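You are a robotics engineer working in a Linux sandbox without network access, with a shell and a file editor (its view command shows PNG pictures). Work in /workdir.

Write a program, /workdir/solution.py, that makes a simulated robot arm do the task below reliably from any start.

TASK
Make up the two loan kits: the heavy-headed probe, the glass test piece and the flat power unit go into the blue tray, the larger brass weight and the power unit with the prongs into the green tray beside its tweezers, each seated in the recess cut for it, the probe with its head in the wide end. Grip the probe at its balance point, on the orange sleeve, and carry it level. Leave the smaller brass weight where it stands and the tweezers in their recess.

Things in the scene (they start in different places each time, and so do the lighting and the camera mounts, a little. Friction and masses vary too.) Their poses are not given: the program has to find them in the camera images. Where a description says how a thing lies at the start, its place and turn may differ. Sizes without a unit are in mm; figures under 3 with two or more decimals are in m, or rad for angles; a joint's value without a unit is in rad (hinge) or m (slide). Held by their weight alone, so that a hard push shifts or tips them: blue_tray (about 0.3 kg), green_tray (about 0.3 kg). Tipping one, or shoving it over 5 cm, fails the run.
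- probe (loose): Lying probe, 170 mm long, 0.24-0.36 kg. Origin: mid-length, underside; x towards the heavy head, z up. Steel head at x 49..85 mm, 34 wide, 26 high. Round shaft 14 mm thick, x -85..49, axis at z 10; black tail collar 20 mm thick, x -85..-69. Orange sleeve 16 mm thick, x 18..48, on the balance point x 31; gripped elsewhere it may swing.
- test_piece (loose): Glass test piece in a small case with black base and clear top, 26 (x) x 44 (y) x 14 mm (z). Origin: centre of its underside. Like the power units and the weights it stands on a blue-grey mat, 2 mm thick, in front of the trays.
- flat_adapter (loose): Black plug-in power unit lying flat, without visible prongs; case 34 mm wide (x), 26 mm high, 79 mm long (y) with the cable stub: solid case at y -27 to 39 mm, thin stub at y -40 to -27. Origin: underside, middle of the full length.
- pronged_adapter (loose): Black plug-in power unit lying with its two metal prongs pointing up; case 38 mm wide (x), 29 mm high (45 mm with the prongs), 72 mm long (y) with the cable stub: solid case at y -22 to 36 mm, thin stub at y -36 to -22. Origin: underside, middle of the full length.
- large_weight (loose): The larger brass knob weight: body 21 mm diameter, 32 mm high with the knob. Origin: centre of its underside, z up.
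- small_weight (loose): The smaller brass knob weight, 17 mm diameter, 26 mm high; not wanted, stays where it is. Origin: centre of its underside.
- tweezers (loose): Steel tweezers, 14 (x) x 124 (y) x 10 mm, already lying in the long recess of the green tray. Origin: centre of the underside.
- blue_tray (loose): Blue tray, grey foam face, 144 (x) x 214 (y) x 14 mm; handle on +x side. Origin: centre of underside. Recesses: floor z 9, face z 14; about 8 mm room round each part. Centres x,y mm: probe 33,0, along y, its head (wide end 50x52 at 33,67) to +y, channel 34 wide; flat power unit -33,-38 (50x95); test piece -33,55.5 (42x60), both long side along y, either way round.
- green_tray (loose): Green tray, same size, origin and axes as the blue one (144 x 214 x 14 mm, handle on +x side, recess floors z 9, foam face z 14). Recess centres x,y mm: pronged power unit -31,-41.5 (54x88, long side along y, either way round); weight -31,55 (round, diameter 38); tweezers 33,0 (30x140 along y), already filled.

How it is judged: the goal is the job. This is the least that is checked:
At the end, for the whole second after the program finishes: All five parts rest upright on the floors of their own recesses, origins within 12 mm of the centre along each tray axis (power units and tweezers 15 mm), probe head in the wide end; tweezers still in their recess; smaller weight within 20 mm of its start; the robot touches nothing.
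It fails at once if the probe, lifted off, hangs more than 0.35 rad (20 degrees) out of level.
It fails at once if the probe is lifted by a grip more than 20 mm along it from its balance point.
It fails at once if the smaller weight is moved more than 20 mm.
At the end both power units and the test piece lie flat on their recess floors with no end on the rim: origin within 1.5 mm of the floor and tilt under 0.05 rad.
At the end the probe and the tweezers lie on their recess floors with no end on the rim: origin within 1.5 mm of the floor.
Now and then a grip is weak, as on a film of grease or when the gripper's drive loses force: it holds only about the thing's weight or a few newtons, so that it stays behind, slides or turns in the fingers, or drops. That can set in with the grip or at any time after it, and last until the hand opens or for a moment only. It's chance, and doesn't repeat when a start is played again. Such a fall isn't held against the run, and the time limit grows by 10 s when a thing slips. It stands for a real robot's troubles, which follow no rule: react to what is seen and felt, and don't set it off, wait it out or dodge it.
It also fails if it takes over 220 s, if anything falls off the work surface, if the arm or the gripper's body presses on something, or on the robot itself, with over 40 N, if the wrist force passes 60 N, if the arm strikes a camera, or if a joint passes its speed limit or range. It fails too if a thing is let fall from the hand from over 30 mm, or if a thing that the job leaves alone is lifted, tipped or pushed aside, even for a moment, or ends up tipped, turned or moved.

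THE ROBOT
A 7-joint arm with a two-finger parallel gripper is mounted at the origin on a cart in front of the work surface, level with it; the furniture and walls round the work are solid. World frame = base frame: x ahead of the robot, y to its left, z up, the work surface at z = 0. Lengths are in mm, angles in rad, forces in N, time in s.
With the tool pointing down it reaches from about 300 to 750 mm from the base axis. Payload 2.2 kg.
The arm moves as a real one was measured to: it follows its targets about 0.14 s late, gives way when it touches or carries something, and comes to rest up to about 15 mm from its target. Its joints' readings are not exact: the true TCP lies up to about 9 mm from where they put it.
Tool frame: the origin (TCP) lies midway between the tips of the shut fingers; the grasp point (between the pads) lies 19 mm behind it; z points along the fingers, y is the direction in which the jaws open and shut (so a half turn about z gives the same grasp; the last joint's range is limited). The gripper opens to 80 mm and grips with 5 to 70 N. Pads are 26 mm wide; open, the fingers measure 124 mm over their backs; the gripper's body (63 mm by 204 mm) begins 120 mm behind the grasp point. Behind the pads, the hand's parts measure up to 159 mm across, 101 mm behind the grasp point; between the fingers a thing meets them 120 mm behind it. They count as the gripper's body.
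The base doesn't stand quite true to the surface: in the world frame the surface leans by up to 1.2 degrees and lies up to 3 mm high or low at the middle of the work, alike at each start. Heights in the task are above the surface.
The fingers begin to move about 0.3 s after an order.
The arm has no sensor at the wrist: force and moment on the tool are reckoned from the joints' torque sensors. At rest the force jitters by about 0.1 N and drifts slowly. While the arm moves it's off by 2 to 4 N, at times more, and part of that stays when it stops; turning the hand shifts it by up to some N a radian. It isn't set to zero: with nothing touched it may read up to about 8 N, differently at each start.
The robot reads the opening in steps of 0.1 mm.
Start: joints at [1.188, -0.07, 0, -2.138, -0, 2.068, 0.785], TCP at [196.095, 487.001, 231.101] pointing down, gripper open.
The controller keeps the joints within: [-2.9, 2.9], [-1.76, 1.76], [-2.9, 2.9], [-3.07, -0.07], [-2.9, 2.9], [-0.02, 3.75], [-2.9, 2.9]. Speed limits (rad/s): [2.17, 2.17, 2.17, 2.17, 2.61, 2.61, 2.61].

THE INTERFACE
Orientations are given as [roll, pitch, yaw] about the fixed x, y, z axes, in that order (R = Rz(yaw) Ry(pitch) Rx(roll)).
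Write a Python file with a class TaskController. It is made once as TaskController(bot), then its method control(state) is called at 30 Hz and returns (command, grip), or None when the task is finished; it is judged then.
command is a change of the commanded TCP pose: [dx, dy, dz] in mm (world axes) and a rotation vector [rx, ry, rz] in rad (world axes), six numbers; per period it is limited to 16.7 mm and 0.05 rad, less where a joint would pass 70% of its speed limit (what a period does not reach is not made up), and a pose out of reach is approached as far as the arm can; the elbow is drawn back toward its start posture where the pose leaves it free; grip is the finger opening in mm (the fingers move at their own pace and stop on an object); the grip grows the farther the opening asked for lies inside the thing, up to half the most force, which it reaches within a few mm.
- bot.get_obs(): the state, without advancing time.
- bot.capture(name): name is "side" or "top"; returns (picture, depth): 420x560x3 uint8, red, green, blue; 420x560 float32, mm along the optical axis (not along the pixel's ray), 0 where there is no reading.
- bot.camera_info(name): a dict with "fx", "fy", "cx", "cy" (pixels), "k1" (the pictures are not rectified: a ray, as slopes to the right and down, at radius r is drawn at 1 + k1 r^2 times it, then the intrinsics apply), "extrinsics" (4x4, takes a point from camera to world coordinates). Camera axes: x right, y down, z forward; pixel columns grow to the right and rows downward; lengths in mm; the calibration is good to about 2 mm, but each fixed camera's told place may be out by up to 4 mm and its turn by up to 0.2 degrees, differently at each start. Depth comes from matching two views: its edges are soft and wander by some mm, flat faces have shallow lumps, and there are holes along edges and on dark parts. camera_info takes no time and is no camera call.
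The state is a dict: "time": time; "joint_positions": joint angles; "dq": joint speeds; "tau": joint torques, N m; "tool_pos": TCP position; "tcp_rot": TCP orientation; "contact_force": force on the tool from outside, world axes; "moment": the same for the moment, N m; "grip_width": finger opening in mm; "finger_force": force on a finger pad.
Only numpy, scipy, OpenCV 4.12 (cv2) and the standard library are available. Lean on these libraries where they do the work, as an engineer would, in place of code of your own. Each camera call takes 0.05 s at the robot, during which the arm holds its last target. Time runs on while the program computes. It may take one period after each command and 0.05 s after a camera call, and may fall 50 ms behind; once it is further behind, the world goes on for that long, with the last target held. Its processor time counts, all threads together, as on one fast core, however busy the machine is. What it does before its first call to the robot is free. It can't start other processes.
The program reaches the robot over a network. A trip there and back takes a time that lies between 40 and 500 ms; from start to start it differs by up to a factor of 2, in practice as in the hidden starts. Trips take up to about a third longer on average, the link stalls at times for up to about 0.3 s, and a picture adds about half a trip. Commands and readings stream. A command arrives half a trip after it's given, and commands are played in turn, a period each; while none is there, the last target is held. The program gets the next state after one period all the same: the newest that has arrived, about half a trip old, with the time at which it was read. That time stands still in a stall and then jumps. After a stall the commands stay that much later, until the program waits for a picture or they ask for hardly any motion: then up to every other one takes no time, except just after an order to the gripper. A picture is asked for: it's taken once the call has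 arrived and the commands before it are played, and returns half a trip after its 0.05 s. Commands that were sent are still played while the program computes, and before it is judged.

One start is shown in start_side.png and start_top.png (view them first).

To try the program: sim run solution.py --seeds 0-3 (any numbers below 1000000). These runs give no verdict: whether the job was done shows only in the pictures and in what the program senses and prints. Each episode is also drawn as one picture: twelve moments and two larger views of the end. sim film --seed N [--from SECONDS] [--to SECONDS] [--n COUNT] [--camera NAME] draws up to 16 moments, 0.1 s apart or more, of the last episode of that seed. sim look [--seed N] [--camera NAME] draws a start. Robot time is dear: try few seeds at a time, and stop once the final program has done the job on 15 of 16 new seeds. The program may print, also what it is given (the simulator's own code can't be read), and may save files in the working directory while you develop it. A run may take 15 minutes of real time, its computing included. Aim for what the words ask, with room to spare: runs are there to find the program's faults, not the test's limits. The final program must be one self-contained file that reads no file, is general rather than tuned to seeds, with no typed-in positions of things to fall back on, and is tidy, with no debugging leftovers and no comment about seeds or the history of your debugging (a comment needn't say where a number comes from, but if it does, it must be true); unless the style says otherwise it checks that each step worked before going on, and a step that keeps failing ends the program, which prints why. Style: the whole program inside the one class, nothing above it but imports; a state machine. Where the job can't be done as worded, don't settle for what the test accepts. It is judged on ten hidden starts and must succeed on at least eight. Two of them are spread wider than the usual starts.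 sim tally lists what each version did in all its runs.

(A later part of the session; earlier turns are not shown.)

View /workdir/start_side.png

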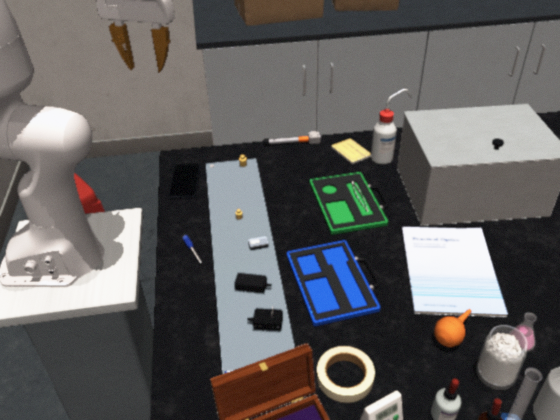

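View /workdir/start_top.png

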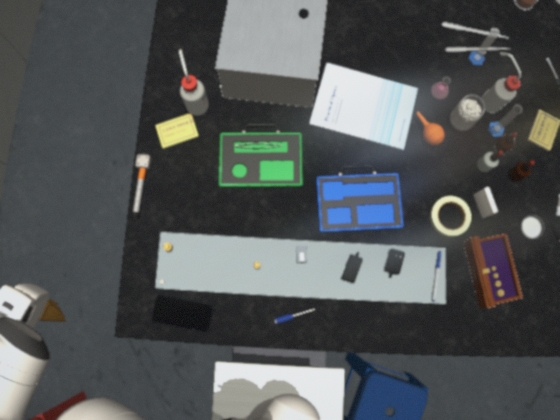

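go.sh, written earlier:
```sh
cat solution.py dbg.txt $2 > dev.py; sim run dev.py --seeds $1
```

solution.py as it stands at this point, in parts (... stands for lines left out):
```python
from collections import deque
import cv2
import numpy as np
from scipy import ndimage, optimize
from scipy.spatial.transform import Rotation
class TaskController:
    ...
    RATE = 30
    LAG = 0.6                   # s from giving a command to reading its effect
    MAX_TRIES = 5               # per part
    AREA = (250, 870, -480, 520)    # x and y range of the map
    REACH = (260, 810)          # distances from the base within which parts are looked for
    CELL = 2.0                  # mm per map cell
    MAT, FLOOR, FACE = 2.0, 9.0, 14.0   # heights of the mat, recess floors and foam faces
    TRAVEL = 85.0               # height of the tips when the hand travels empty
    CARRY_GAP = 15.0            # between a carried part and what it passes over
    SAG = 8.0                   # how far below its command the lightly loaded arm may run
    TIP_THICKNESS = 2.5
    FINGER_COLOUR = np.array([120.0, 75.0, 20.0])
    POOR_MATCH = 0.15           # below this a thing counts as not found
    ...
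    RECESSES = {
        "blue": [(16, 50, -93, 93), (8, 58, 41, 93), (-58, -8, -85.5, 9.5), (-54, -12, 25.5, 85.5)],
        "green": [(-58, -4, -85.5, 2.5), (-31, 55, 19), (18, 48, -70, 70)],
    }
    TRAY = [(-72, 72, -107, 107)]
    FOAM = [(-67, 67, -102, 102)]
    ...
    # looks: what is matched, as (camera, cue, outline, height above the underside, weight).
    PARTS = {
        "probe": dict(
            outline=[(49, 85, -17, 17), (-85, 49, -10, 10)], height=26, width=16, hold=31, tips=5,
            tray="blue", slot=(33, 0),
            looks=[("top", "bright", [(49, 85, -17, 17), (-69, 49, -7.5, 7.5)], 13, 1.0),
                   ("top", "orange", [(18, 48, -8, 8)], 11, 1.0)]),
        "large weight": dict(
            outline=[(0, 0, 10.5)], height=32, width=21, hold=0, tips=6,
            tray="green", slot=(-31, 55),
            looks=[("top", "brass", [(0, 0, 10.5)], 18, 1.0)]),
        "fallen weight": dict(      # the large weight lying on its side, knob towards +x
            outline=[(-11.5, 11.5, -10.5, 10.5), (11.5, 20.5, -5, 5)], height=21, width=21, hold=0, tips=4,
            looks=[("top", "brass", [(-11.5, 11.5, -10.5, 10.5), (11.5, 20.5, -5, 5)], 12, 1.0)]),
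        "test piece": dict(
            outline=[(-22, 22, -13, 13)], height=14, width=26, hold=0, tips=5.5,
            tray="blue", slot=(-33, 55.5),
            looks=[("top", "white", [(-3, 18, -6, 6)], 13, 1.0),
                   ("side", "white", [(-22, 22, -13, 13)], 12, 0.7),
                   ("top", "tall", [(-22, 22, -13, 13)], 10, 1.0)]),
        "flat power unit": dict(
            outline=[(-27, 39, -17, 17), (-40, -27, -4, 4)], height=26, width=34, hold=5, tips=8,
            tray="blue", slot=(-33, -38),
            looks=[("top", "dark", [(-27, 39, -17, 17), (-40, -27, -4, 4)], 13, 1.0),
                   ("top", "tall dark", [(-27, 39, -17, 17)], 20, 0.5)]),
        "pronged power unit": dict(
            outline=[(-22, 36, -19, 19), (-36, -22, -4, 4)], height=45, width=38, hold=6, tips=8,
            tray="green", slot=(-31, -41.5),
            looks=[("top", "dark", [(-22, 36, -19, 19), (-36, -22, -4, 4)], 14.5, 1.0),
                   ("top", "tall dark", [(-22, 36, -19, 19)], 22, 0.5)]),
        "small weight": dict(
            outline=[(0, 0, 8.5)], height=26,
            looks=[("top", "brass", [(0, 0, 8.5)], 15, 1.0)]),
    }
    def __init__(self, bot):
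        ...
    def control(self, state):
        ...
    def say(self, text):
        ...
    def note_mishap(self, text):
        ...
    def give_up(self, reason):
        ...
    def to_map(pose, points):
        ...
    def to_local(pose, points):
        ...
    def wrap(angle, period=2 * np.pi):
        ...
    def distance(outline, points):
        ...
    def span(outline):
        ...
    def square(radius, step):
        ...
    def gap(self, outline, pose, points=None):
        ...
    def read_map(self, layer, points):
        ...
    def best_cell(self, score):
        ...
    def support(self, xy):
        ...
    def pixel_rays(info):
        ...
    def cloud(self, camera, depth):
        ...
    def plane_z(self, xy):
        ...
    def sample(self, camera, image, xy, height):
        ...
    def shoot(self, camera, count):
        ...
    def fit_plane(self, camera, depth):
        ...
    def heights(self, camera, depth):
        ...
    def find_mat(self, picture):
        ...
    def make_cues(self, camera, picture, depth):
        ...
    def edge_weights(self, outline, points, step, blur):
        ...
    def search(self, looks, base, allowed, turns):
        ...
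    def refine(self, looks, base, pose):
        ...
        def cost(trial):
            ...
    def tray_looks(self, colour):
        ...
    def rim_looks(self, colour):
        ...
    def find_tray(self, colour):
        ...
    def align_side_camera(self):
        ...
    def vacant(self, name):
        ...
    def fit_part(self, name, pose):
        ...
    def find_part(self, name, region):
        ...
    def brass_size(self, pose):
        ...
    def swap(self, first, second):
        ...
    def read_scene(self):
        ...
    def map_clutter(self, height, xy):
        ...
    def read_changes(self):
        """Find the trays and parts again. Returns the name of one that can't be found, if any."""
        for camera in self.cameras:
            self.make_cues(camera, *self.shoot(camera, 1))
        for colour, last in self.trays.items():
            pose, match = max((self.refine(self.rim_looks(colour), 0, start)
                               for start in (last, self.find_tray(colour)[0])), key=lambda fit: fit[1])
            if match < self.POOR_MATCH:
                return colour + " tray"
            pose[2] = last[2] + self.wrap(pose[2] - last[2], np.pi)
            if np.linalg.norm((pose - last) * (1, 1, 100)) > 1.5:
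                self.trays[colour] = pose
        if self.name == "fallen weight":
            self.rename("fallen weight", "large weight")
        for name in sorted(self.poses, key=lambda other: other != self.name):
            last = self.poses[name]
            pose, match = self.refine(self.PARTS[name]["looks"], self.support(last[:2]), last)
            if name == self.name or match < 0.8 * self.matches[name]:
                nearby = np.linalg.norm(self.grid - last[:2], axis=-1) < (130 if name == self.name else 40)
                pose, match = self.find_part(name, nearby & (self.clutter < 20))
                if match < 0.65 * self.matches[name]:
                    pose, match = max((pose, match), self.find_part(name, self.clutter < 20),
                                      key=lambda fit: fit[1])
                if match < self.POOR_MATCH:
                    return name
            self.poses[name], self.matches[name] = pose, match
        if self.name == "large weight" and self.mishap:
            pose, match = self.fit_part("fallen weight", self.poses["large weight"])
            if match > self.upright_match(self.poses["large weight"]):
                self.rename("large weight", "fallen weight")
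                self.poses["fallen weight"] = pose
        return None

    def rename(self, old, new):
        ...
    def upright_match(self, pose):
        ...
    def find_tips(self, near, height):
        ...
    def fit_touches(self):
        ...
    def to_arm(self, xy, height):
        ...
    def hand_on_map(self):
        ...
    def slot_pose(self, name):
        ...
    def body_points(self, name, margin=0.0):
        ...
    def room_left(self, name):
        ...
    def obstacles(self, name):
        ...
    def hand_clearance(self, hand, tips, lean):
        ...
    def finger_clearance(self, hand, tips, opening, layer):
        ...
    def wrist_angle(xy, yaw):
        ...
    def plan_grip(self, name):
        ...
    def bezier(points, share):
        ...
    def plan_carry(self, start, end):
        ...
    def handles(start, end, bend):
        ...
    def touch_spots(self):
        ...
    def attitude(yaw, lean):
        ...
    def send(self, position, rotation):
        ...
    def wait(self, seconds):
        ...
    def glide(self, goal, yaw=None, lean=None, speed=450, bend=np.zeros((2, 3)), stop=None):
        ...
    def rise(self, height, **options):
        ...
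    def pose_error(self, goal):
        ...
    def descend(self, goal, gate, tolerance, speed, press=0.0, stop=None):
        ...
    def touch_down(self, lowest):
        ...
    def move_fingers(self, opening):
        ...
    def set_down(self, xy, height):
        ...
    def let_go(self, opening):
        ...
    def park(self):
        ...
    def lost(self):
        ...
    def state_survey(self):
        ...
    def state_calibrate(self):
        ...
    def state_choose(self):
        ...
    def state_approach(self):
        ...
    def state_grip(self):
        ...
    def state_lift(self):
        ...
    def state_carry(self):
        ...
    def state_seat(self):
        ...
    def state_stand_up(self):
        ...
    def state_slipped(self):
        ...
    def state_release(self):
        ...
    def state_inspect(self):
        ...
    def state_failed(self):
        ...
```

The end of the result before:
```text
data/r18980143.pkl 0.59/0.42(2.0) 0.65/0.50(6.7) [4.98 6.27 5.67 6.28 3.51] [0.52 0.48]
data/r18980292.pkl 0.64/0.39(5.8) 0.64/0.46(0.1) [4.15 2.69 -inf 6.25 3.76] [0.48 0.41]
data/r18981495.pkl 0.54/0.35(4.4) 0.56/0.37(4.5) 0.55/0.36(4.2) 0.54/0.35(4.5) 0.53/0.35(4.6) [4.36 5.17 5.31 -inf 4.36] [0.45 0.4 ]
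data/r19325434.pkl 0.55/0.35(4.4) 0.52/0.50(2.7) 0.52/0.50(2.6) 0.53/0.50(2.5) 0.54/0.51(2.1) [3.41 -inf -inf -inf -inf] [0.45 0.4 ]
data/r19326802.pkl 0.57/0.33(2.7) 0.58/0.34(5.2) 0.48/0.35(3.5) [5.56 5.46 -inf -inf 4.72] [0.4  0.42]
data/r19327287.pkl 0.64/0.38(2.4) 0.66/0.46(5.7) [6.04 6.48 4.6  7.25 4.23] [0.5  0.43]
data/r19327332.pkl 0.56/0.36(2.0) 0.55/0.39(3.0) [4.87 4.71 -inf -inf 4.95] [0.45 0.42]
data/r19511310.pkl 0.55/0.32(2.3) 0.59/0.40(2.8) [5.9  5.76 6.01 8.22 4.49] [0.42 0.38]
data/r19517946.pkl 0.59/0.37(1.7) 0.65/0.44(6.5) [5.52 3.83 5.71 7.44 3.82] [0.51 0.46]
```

```bash
cd /workdir; sed -i 's/if match > self.upright_match(/if match > 0.86 * self.upright_match(/' solution.py
cat > drop.txt <<'E'

Dbg=TaskController
class TaskController(Dbg):
    def __init__(s,bot):
        super().__init__(bot); s.rng=np.random.default_rng(); s.hold=0
        s.drops={n:s.rng.uniform(.3,.9) for n in ['large weight']+[str(x) for x in s.rng.choice(['probe','test piece','flat power unit','pronged power unit'],2,replace=False)]}
    def control(s,st):
        r=super().control(st)
        if r is None: return r
        if s.state=='carry' and s.name in s.drops:
            a,b=s.plan['hand'][:2],s.goal[:2]; f=1-np.linalg.norm(s.sent_pos[:2]-b)/np.linalg.norm(a-b)
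            if f>s.drops[s.name]: s.say(f'TESTDROP {s.name} {f:.2f}'); del s.drops[s.name]; s.hold=10
        if s.hold: s.hold-=1; return r[0],s.PARTS[s.name]['width']+3
        return r
    def upright_match(s,p):
        m=super().upright_match(p); s.say(f"  upright {m:.2f} fallen {s.fit_part('fallen weight',p)[1]:.2f}"); return m
E
bash go.sh 8-11 drop.txt | cut -c1-190
```

```text
seed 8: ran (206.97 s, 8.46 s of it while the program computed)
  peaks (forces smoothed over 0.04 s; joint_speed as a share of its limit): {'wrist_N': 14.18, 'joint_speed': 0.64}
  printed:
      22.0 s  touch [ 5.8 -4.   0.2] m=0.28 [-3.7 -1.2 -0.3] m=0.41 [-1.  -1.   1.5] m=0.31 [ 0.6 -0.2 -0.4] m=0.28 
      29.6 s  GRIP probe [540.55 361.1    2.64] spin -1.0 lean (0, 0) clr 12/99 3.2s True err=[ 0.2  0.1 -0.1  0.2 -0.1 -0.1] w=12.8 f=35 tips=4.9
      37.7 s    seat h=44 3.5s True err=[ 0.8 -0.2  0.5 -0.2  0.1  0.4]
      37.7 s    WEAK 12.8/35 12.8/35 12.8/35 12.8/35 12.8/35 12.8/35 12.8/35 12.8/35 11.5/35 11.5/35 11.5/35 11.5/35 11.5/35 11.5/35 11.5/35 11.5/35 11.5/35 11.5/35 11.5/35 11.5/35 11.5/35 1
      42.2 s    RES probe d=[-2.3 -0.2] dd=[-1.5 -0.5] yaw=-0.009 room=3.9 m=0.49 {}
      50.7 s  GRIP large weight [ 413.22 -189.76    1.57] spin 0.0 lean (0, 0) clr 12/99 3.8s True err=[-1.4 -0.4 -0.9 -0.4  0.1  0.2] w=14.7 f=35 tips=6.3
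      52.4 s  TESTDROP large weight 0.33
      53.5 s    seat h=37 0.4s False err=[  3.1  -4.1 -26.7  -1.2   1.1  -1. ]
      53.5 s  the large weight slipped
      54.3 s    WEAK 14.7/35 14.7/35 14.7/35 14.7/35 14.7/35 14.7/35 14.7/35 14.7/35 14.7/35 20.9/0 22.8/0
      59.2 s    upright 0.55 fallen 0.57
      59.2 s    RES fallen weight d=[105.8 -16.5] dd=[ 0.6 -0.7] yaw=-1.347 room=-inf m=0.47 {}
      66.8 s  GRIP fallen weight [523.84 -90.55   0.22] spin 1.3 lean (0, 0) clr 12/99 3.4s True err=[-0.5 -1.2 -1.  -0.3 -0.1  0.4] w=15.3 f=35 tips=7.1
      73.2 s    seat h=37 3.5s True err=[-0.4  1.3  0.2 -0.   0.6 -0.2]
      94.2 s    upright 0.55 fallen 0.34
      94.2 s    RES large weight d=[-104.2   24.1] dd=[3.2 3.9] yaw=-1.449 room=-inf m=0.55 {}
     102.1 s  GRIP large weight [424.23 -68.88   1.57] spin 0.0 lean (0, 0) clr 12/99 3.8s True err=[-1.1  1.  -1.   0.2 -0.2 -0.4] w=14.6 f=35 tips=6.4
     107.8 s    seat h=37 3.7s True err=[-1.   0.7  0.   0.4  0.  -0.1]
     112.9 s    RES large weight d=[ 0.2 -0.4] dd=[-0.9  0.3] yaw=-1.381 room=8.1 m=0.63 {}
     120.1 s  GRIP test piece [398.06  94.05   2.32] spin -0.6 lean (0, 0) clr 12/99 3.8s True err=[-0.3 -0.9 -1.   0.2 -0.1  0. ] w=21.4 f=35 tips=6.0
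     126.4 s    seat h=37 3.7s True err=[-1.1 -0.5 -0.1 -0.2  0.   0.2]
     130.7 s    RES test piece d=[ 0.3 -1.5] dd=[-0.9 -2.1] yaw=0.098 room=5.3 m=0.31 {}
     138.7 s  GRIP flat power unit [ 401.44 -308.37    0.81] spin 0.9 lean (0, 0) clr 12/42 3.4s True err=[-2.  -2.  -1.  -0.8  0.6  0.5] w=31.3 f=35 tips=8.3
     141.6 s  TESTDROP flat power unit 0.41
     142.7 s  the flat power unit slipped
     143.5 s    WEAK 31.3/35 31.3/35 31.3/35 31.3/35 31.3/35 31.3/35 31.3/35 31.3/35 31.3/35 31.3/35 31.3/35 31.3/35 31.3/35 33.1/8 37.0/0
     147.9 s    RES flat power unit d=[-110.8 -151.6] dd=[ -89.5 -110.5] yaw=-0.110 room=-inf m=0.41 {}
     155.7 s  GRIP flat power unit [443.57 -52.46   1.58] spin 0.1 lean (0, 0) clr 12/99 3.7s True err=[-0.8 -0.6 -0.9 -0.1 -0.1  0.1] w=31.3 f=35 tips=8.3
     162.5 s    seat h=51 3.9s True err=[-2.3  0.1 -0.   0.7  0.3  0.1]
     167.1 s    RES flat power unit d=[ 0.6 -0.2] dd=[-1.7 -0.1] yaw=0.003 room=7.3 m=0.53 {}
     174.0 s  GRIP pronged power unit [411.97 202.4    0.27] spin 1.3 lean (0, 0) clr 12/99 3.7s True err=[-0.7 -0.4 -1.   0.1 -0.1 -0.1] w=35.5 f=35 tips=8.6
     179.2 s  TESTDROP pronged power unit 0.76
     180.3 s  the pronged power unit slipped
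     181.1 s    WEAK 35.5/35 35.5/35 35.5/35 35.5/35 35.5/35 35.5/35 35.5/35 35.5/35 35.5/35 35.5/35 35.5/35 35.5/35 35.5/35 35.5/35 35.5/35 35.5/35 35.5/35 35.5/35 35.5/35 35.5/35 35.5/35 3
     186.2 s    RES pronged power unit d=[-73.4  47.4] dd=[-66.7  42.7] yaw=-0.081 room=-inf m=0.46 {}
     194.2 s  GRIP pronged power unit [ 450.93 -135.93    1.44] spin 0.1 lean (0, 0) clr 12/99 3.8s True err=[-0.9 -0.6 -1.  -0.3  0.   0.2] w=34.9 f=35 tips=14.4
     199.8 s    seat h=37 3.7s True err=[-0.9  0.4 -0.1 -0.1  0.  -0.1]
     205.1 s    RES pronged power unit d=[-0.2 -1. ] dd=[-1.2 -0.7] yaw=0.005 room=6.9 m=0.56 {}
     205.1 s  all five parts are seated
    tag 20095223 tries [1, 2, 1, 1, 2, 2, 0]
seed 9: ran (185.73 s, 7.48 s of it while the program computed)
  peaks (forces smoothed over 0.04 s; joint_speed as a share of its limit): {'wrist_N': 13.74, 'joint_speed': 0.56}
  printed:
      21.3 s  touch [-0.6 -6.4  1. ] m=0.30 [-3.  -1.3  0.9] m=0.39 [-1.3 -0.5  1.9] m=0.32 [ 0.9 -0.6 -0.8] m=0.31 
      26.9 s  GRIP probe [599.67 257.61   0.87] spin -2.3 lean (0, 0) clr 12/99 3.2s True err=[-0.2 -0.2 -0.2  0.3 -0.   0.1] w=12.8 f=35 tips=4.9
      32.2 s  TESTDROP probe 0.83
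      33.2 s    seat h=43 0.1s False err=[  6.7  -2.7 -34.7   1.7   0.1  -5.1]
      33.2 s  the probe slipped
      34.0 s    WEAK 12.8/35 12.8/35 12.8/35 12.8/35 12.8/35 12.8/35 12.8/35 12.8/35 12.8/35 12.8/35 12.8/35 12.8/35 12.8/35 12.8/35 12.8/35 12.8/35 12.8/35 12.8/35 12.8/35 12.8/35 12.8/35 1
      39.1 s    RES probe d=[-13.3  33.7] dd=[-10.   29.2] yaw=0.228 room=-inf m=0.49 {}
      46.5 s  GRIP probe [ 615.26 -142.47   -1.23] spin -0.2 lean (0, 0) clr 12/99 2.9s True err=[-0.1 -0.1 -0.1 -0.3 -0.1  0.2] w=12.7 f=35 tips=6.8
      52.6 s    seat h=41 3.6s True err=[-1.7 -0.7  4.  -0.5  0.1  0.3]
      57.9 s    RES probe d=[1.3 1.9] dd=[-0.4  1.2] yaw=-0.001 room=5.4 m=0.49 {}
      65.0 s  GRIP large weight [406.34 258.51  -0.26] spin 0.0 lean (0, 0) clr 10/99 3.7s True err=[-0.2 -0.5 -0.9 -0.1 -0.2 -0.4] w=17.2 f=35 tips=6.4
      67.3 s  TESTDROP large weight 0.68
      68.3 s    seat h=37 0.3s False err=[  3.9   4.  -27.5   1.8   1.1   0.7]
      68.3 s  the large weight slipped
      69.2 s    WEAK 17.2/35 17.2/35 17.2/35 17.2/35 17.2/35 17.2/35 17.2/35 17.2/35 17.2/35 17.2/35 17.2/35 21.2/0 23.8/0
      73.6 s    upright 0.52 fallen 0.40
      73.6 s    RES large weight d=[-32.8   7.4] dd=[-27.9   8.3] yaw=-1.306 room=-inf m=0.50 {}
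      81.1 s  GRIP large weight [569.08  99.76   0.  ] spin 0.0 lean (0, 0) clr 12/99 3.5s True err=[-0.3 -1.1 -0.6 -0.9 -0.2  0. ] w=17.1 f=35 tips=6.4
      86.1 s    seat h=37 3.6s True err=[-1.4 -0.3  0.1 -0.1  0.1 -0.2]
      90.7 s    RES large weight d=[ 1.4 -1.8] dd=[-0.  -2.1] yaw=-1.545 room=6.3 m=0.56 {}
      98.6 s  GRIP test piece [ 412.86 -287.61    1.01] spin 0.7 lean (0, 0) clr 12/68 3.2s True err=[-1.3 -1.9 -1.  -0.7  0.4  0.5] w=23.4 f=35 tips=5.9
     104.9 s    seat h=37 3.6s True err=[-0.4  0.8  0.2  0.5 -0.3 -0.3]
     110.0 s    RES test piece d=[ 0.2 -3.2] dd=[-0.2 -2.4] yaw=0.001 room=4.7 m=0.46 {}
     117.4 s  GRIP flat power unit [416.4  186.09   2.69] spin -1.0 lean (0, 0) clr 12/99 3.7s True err=[-1.1  0.6 -0.9  0.5  0.1 -0.6] w=31.8 f=35 tips=8.4
     121.1 s  TESTDROP flat power unit 0.84
     122.1 s    seat h=46 0.1s False err=[  8.2  -3.5 -37.4   1.7  -0.   -3.4]
     122.1 s  the flat power unit slipped
     122.9 s    WEAK 31.8/35 31.8/35 31.8/35 31.8/35 31.8/35 31.8/35 31.8/35 31.8/35 31.8/35 31.8/35 31.8/35 31.8/35 31.8/35 31.8/35 31.8/35 31.8/35 35.8/0 36.3/0
     128.1 s    RES flat power unit d=[-30.8  43.4] dd=[-28.1  38.5] yaw=0.124 room=-inf m=0.44 {}
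     135.3 s  GRIP flat power unit [ 547.8  -211.88    1.81] spin -0.1 lean (0, 0) clr 10/99 2.9s True err=[-0.6 -0.2 -0.4 -0.6  0.1 -0.4] w=35.5 f=35 tips=7.7
     140.8 s    seat h=46 3.8s True err=[-1.   0.2  0.3 -0.1 -0.1  0. ]
     146.3 s    RES flat power unit d=[  3.3 -11. ] dd=[  2.2 -10.8] yaw=0.018 room=-inf m=0.47 {}
     154.0 s  GRIP flat power unit [ 580.07 -256.5     1.7 ] spin -0.0 lean (0, 0) clr 12/99 3.1s True err=[-0.1  0.5 -0.2 -0.4 -0.  -1.2] w=31.8 f=35 tips=7.6
     159.4 s    seat h=37 3.8s True err=[ 1.9 -0.   0.1  0.1 -0.  -0. ]
     164.8 s    RES flat power unit d=[-3.8 -0.2] dd=[-1.9 -0.2] yaw=0.006 room=4.0 m=0.56 {}
     172.1 s  GRIP pronged power unit [ 417.79 -110.84    1.71] spin 0.0 lean (0, 0) clr 12/99 3.7s True err=[-1.4  0.2 -0.9  0.  -0.2  0.1] w=35.9 f=35 tips=8.4
     179.0 s    seat h=37 4.1s True err=[-1.2  0.7 -0.1  0.6  0.   0.1]
     183.8 s    RES pronged power unit d=[-1.  -1.3] dd=[-2.2 -0.6] yaw=0.039 room=5.4 m=0.45 {}
     183.8 s  all five parts are seated
    tag 20095238 tries [2, 2, 0, 1, 3, 1, 0]
seed 10: ran (24.41 s, 2.18 s of it while the program computed)
  peaks (forces smoothed over 0.04 s; joint_speed as a share of its limit): {'wrist_N': 8.84, 'joint_speed': 0.55}
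  printed:
      22.8 s  touch [ 4.5 -5.3 -2.6] m=0.31 [-2.7 -1.5  0.6] m=0.35 [-0.6 -2.   1.9] m=0.32 [ 0.3 -1.1 -0.3] m=0.28 
    Traceback (most recent call last):
      File "/workdir/dev.py", line 990, in control
        try: r=super().control(st)
               ~~~~~~~~~~~~~~~^^^^
      File "/workdir/dev.py", line 117, in control
        return next(self.steps), self.opening
               ~~~~^^^^^^^^^^^^
      File "/workdir/dev.py", line 866, in state_choose
        plans[name] = self.plan_grip(name)
                      ~~~~~~~~~~~~~~^^^^^^
      File "/workdir/dev.py", line 648, in plan_grip
        return min(options, key=lambda option: option["cost"])
    ValueError: min() iterable argument is empty
    
    tag 20095299 tries [0, 0, 0, 0, 0, 0, 0]
seed 11: stopped at 220.01 s: out of time (220.01 s, 8.38 s of it while the program computed)
  peaks (forces smoothed over 0.04 s; joint_speed as a share of its limit): {'wrist_N': 14.32, 'joint_speed': 0.7}
  printed:
      22.0 s  touch [ 9.6 -2.6  0.3] m=0.29 [-3.6 -1.9  0. ] m=0.39 [-0.4 -1.3  1.5] m=0.36 [ 1.1 -1.1 -0.3] m=0.30 
      29.1 s  GRIP probe [485.74 348.     2.1 ] spin -0.7 lean (0, 0) clr 12/37 3.2s True err=[-0.1 -0.4 -0.5  0.3 -0.1 -0. ] w=12.8 f=35 tips=5.0
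      38.2 s    seat h=43 3.7s True err=[-1.8 -0.4  0.5 -0.1  0.1  0.1]
      43.0 s    RES probe d=[2.  0.6] dd=[0.2 0. ] yaw=-0.001 room=5.0 m=0.60 {}
      51.4 s  GRIP large weight [ 432.39 -245.53    1.31] spin 0.0 lean (0, 0) clr 12/99 3.6s True err=[-1.4 -1.9 -1.  -0.8  0.4  0.5] w=17.2 f=35 tips=6.4
      53.1 s  TESTDROP large weight 0.44
      54.2 s    seat h=37 0.5s False err=[  2.5  -5.3 -24.7  -1.2   1.1  -1.1]
      54.2 s  the large weight slipped
      55.0 s    WEAK 17.2/35 17.2/35 17.2/35 17.2/35 17.2/35 17.2/35 17.2/35 17.2/35 17.2/35 23.3/0 20.0/0
      60.1 s    upright 0.57 fallen 0.59
      60.1 s    RES fallen weight d=[138.8 -12.3] dd=[ 5.2 -0.8] yaw=1.448 room=-inf m=0.47 {}
      67.5 s  GRIP fallen weight [ 560.84 -170.27   -0.12] spin -1.4 lean (0, 0) clr 12/99 3.0s True err=[-1.1 -1.1 -0.5 -1.   0.2  0.6] w=17.5 f=35 tips=7.2
      73.9 s    seat h=37 3.5s True err=[-0.9 -0.   0.1  0.   0.5  0. ]
      95.7 s    upright 0.64 fallen 0.41
      95.7 s    RES large weight d=[-130.    -4.5] dd=[  3.9 -19. ] yaw=-1.268 room=-inf m=0.64 {}
     105.8 s  GRIP large weight [ 429.87 -179.39    0.  ] spin 0.0 lean (0, 0) clr 12/99 5.5s True err=[-1.4  1.1  0.8  0.3  0.1  0.2] w=17.1 f=35 tips=6.0
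     112.4 s    seat h=37 4.5s True err=[-0.7 -0.2  1.   0.7  0.4  0.1]
     117.6 s    RES large weight d=[-4.1 -5. ] dd=[-8.6 -8.5] yaw=-1.293 room=2.3 m=0.58 {'green': array([-1.7, -2.3,  0. ])}
     129.1 s  GRIP test piece [401.4   72.66   2.42] spin -1.0 lean (0, 0) clr 12/97 6.0s True err=[-2.3 -1.6  1.  -0.3  0.2  0.4] w=23.5 f=35 tips=5.3
     132.2 s  TESTDROP test piece 0.84
     133.2 s    seat h=42 0.6s False err=[ -0.5  16.9 -21.7  16.6   0.2   0.2]
     133.2 s  the test piece slipped
     134.0 s    WEAK 23.5/35 23.5/35 23.5/35 23.5/35 23.5/35 23.5/35 23.5/35 23.5/35 23.5/35 23.5/35 23.5/35 23.5/35 23.5/35 23.5/35 28.6/0 24.9/0
     138.5 s    RES test piece d=[-11.4 -21.2] dd=[-10.4  -4. ] yaw=0.049 room=-inf m=0.31 {}
     149.2 s  GRIP test piece [613.37 111.1    1.43] spin -0.0 lean (0, 0) clr 12/97 7.1s True err=[ 0.5 -0.9  1.9 -0.5 -0.1  0.3] w=23.7 f=35 tips=5.4
     156.4 s    seat h=46 4.0s True err=[-0.3 -1.7  5.1  0.   0.1  0. ]
     161.0 s    RES test piece d=[-2.5  0.2] dd=[-5.2  2.8] yaw=-0.063 room=4.1 m=0.32 {'probe': 4.0, 'blue': array([-2. ,  4.5,  0. ])}
     171.9 s  GRIP flat power unit [403.36 283.76   2.81] spin -1.4 lean (0, 0) clr 12/99 6.8s True err=[-3.2 -2.5  0.6 -0.2  0.3  0. ] w=31.8 f=35 tips=8.4
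     176.7 s  TESTDROP flat power unit 0.83
     177.7 s    seat h=43 0.2s False err=[  5.1  15.4 -28.7  17.7   0.6  -1. ]
     177.7 s  the flat power unit slipped
     178.5 s    WEAK 31.8/35 31.8/35 31.8/35 31.8/35 31.8/35 31.8/35 31.8/35 31.8/35 31.8/35 31.8/35 31.8/35 31.8/35 31.8/35 31.8/35 31.8/35 31.8/35 31.8/35 31.8/35 31.8/35 31.8/35 32.7/12 3
     183.0 s    RES flat power unit d=[-307.5  -89.3] dd=[-306.9  -76.1] yaw=0.476 room=-inf m=0.23 {}
     194.2 s  the grip on the flat power unit is 21.1 mm wide, not 34
     194.2 s  GRIP flat power unit [296.58 -39.71   1.86] spin -0.5 lean (0, 0) clr 12/99 7.1s True err=[-0.5 -0.7  1.   0.1 -0.5 -0.1] w=21.1 f=3 tips=4.3
     198.6 s    RES flat power unit d=[-307.6  -89.3] dd=[10.6  3.1] yaw=0.475 room=-inf m=0.23 {'test piece': 2.9}
     209.0 s  GRIP test piece [616.77 137.65   1.51] spin -0.1 lean (0, 0) clr 12/99 6.8s True err=[-1.5 -1.2  1.8 -0.5  0.  -0.4] w=24.0 f=33 tips=5.1
     218.8 s    seat h=45 7.6s True err=[-0.8 -0.5  0.4 -0.1  0.6 -0. ]
seed 8 drawn, picture: /workdir/pics/film_35_8.png
seed 9 drawn, picture: /workdir/pics/film_35_9.png
seed 10 drawn, picture: /workdir/pics/film_35_10.png
seed 11 drawn, picture: /workdir/pics/film_35_11.png
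4 run
```

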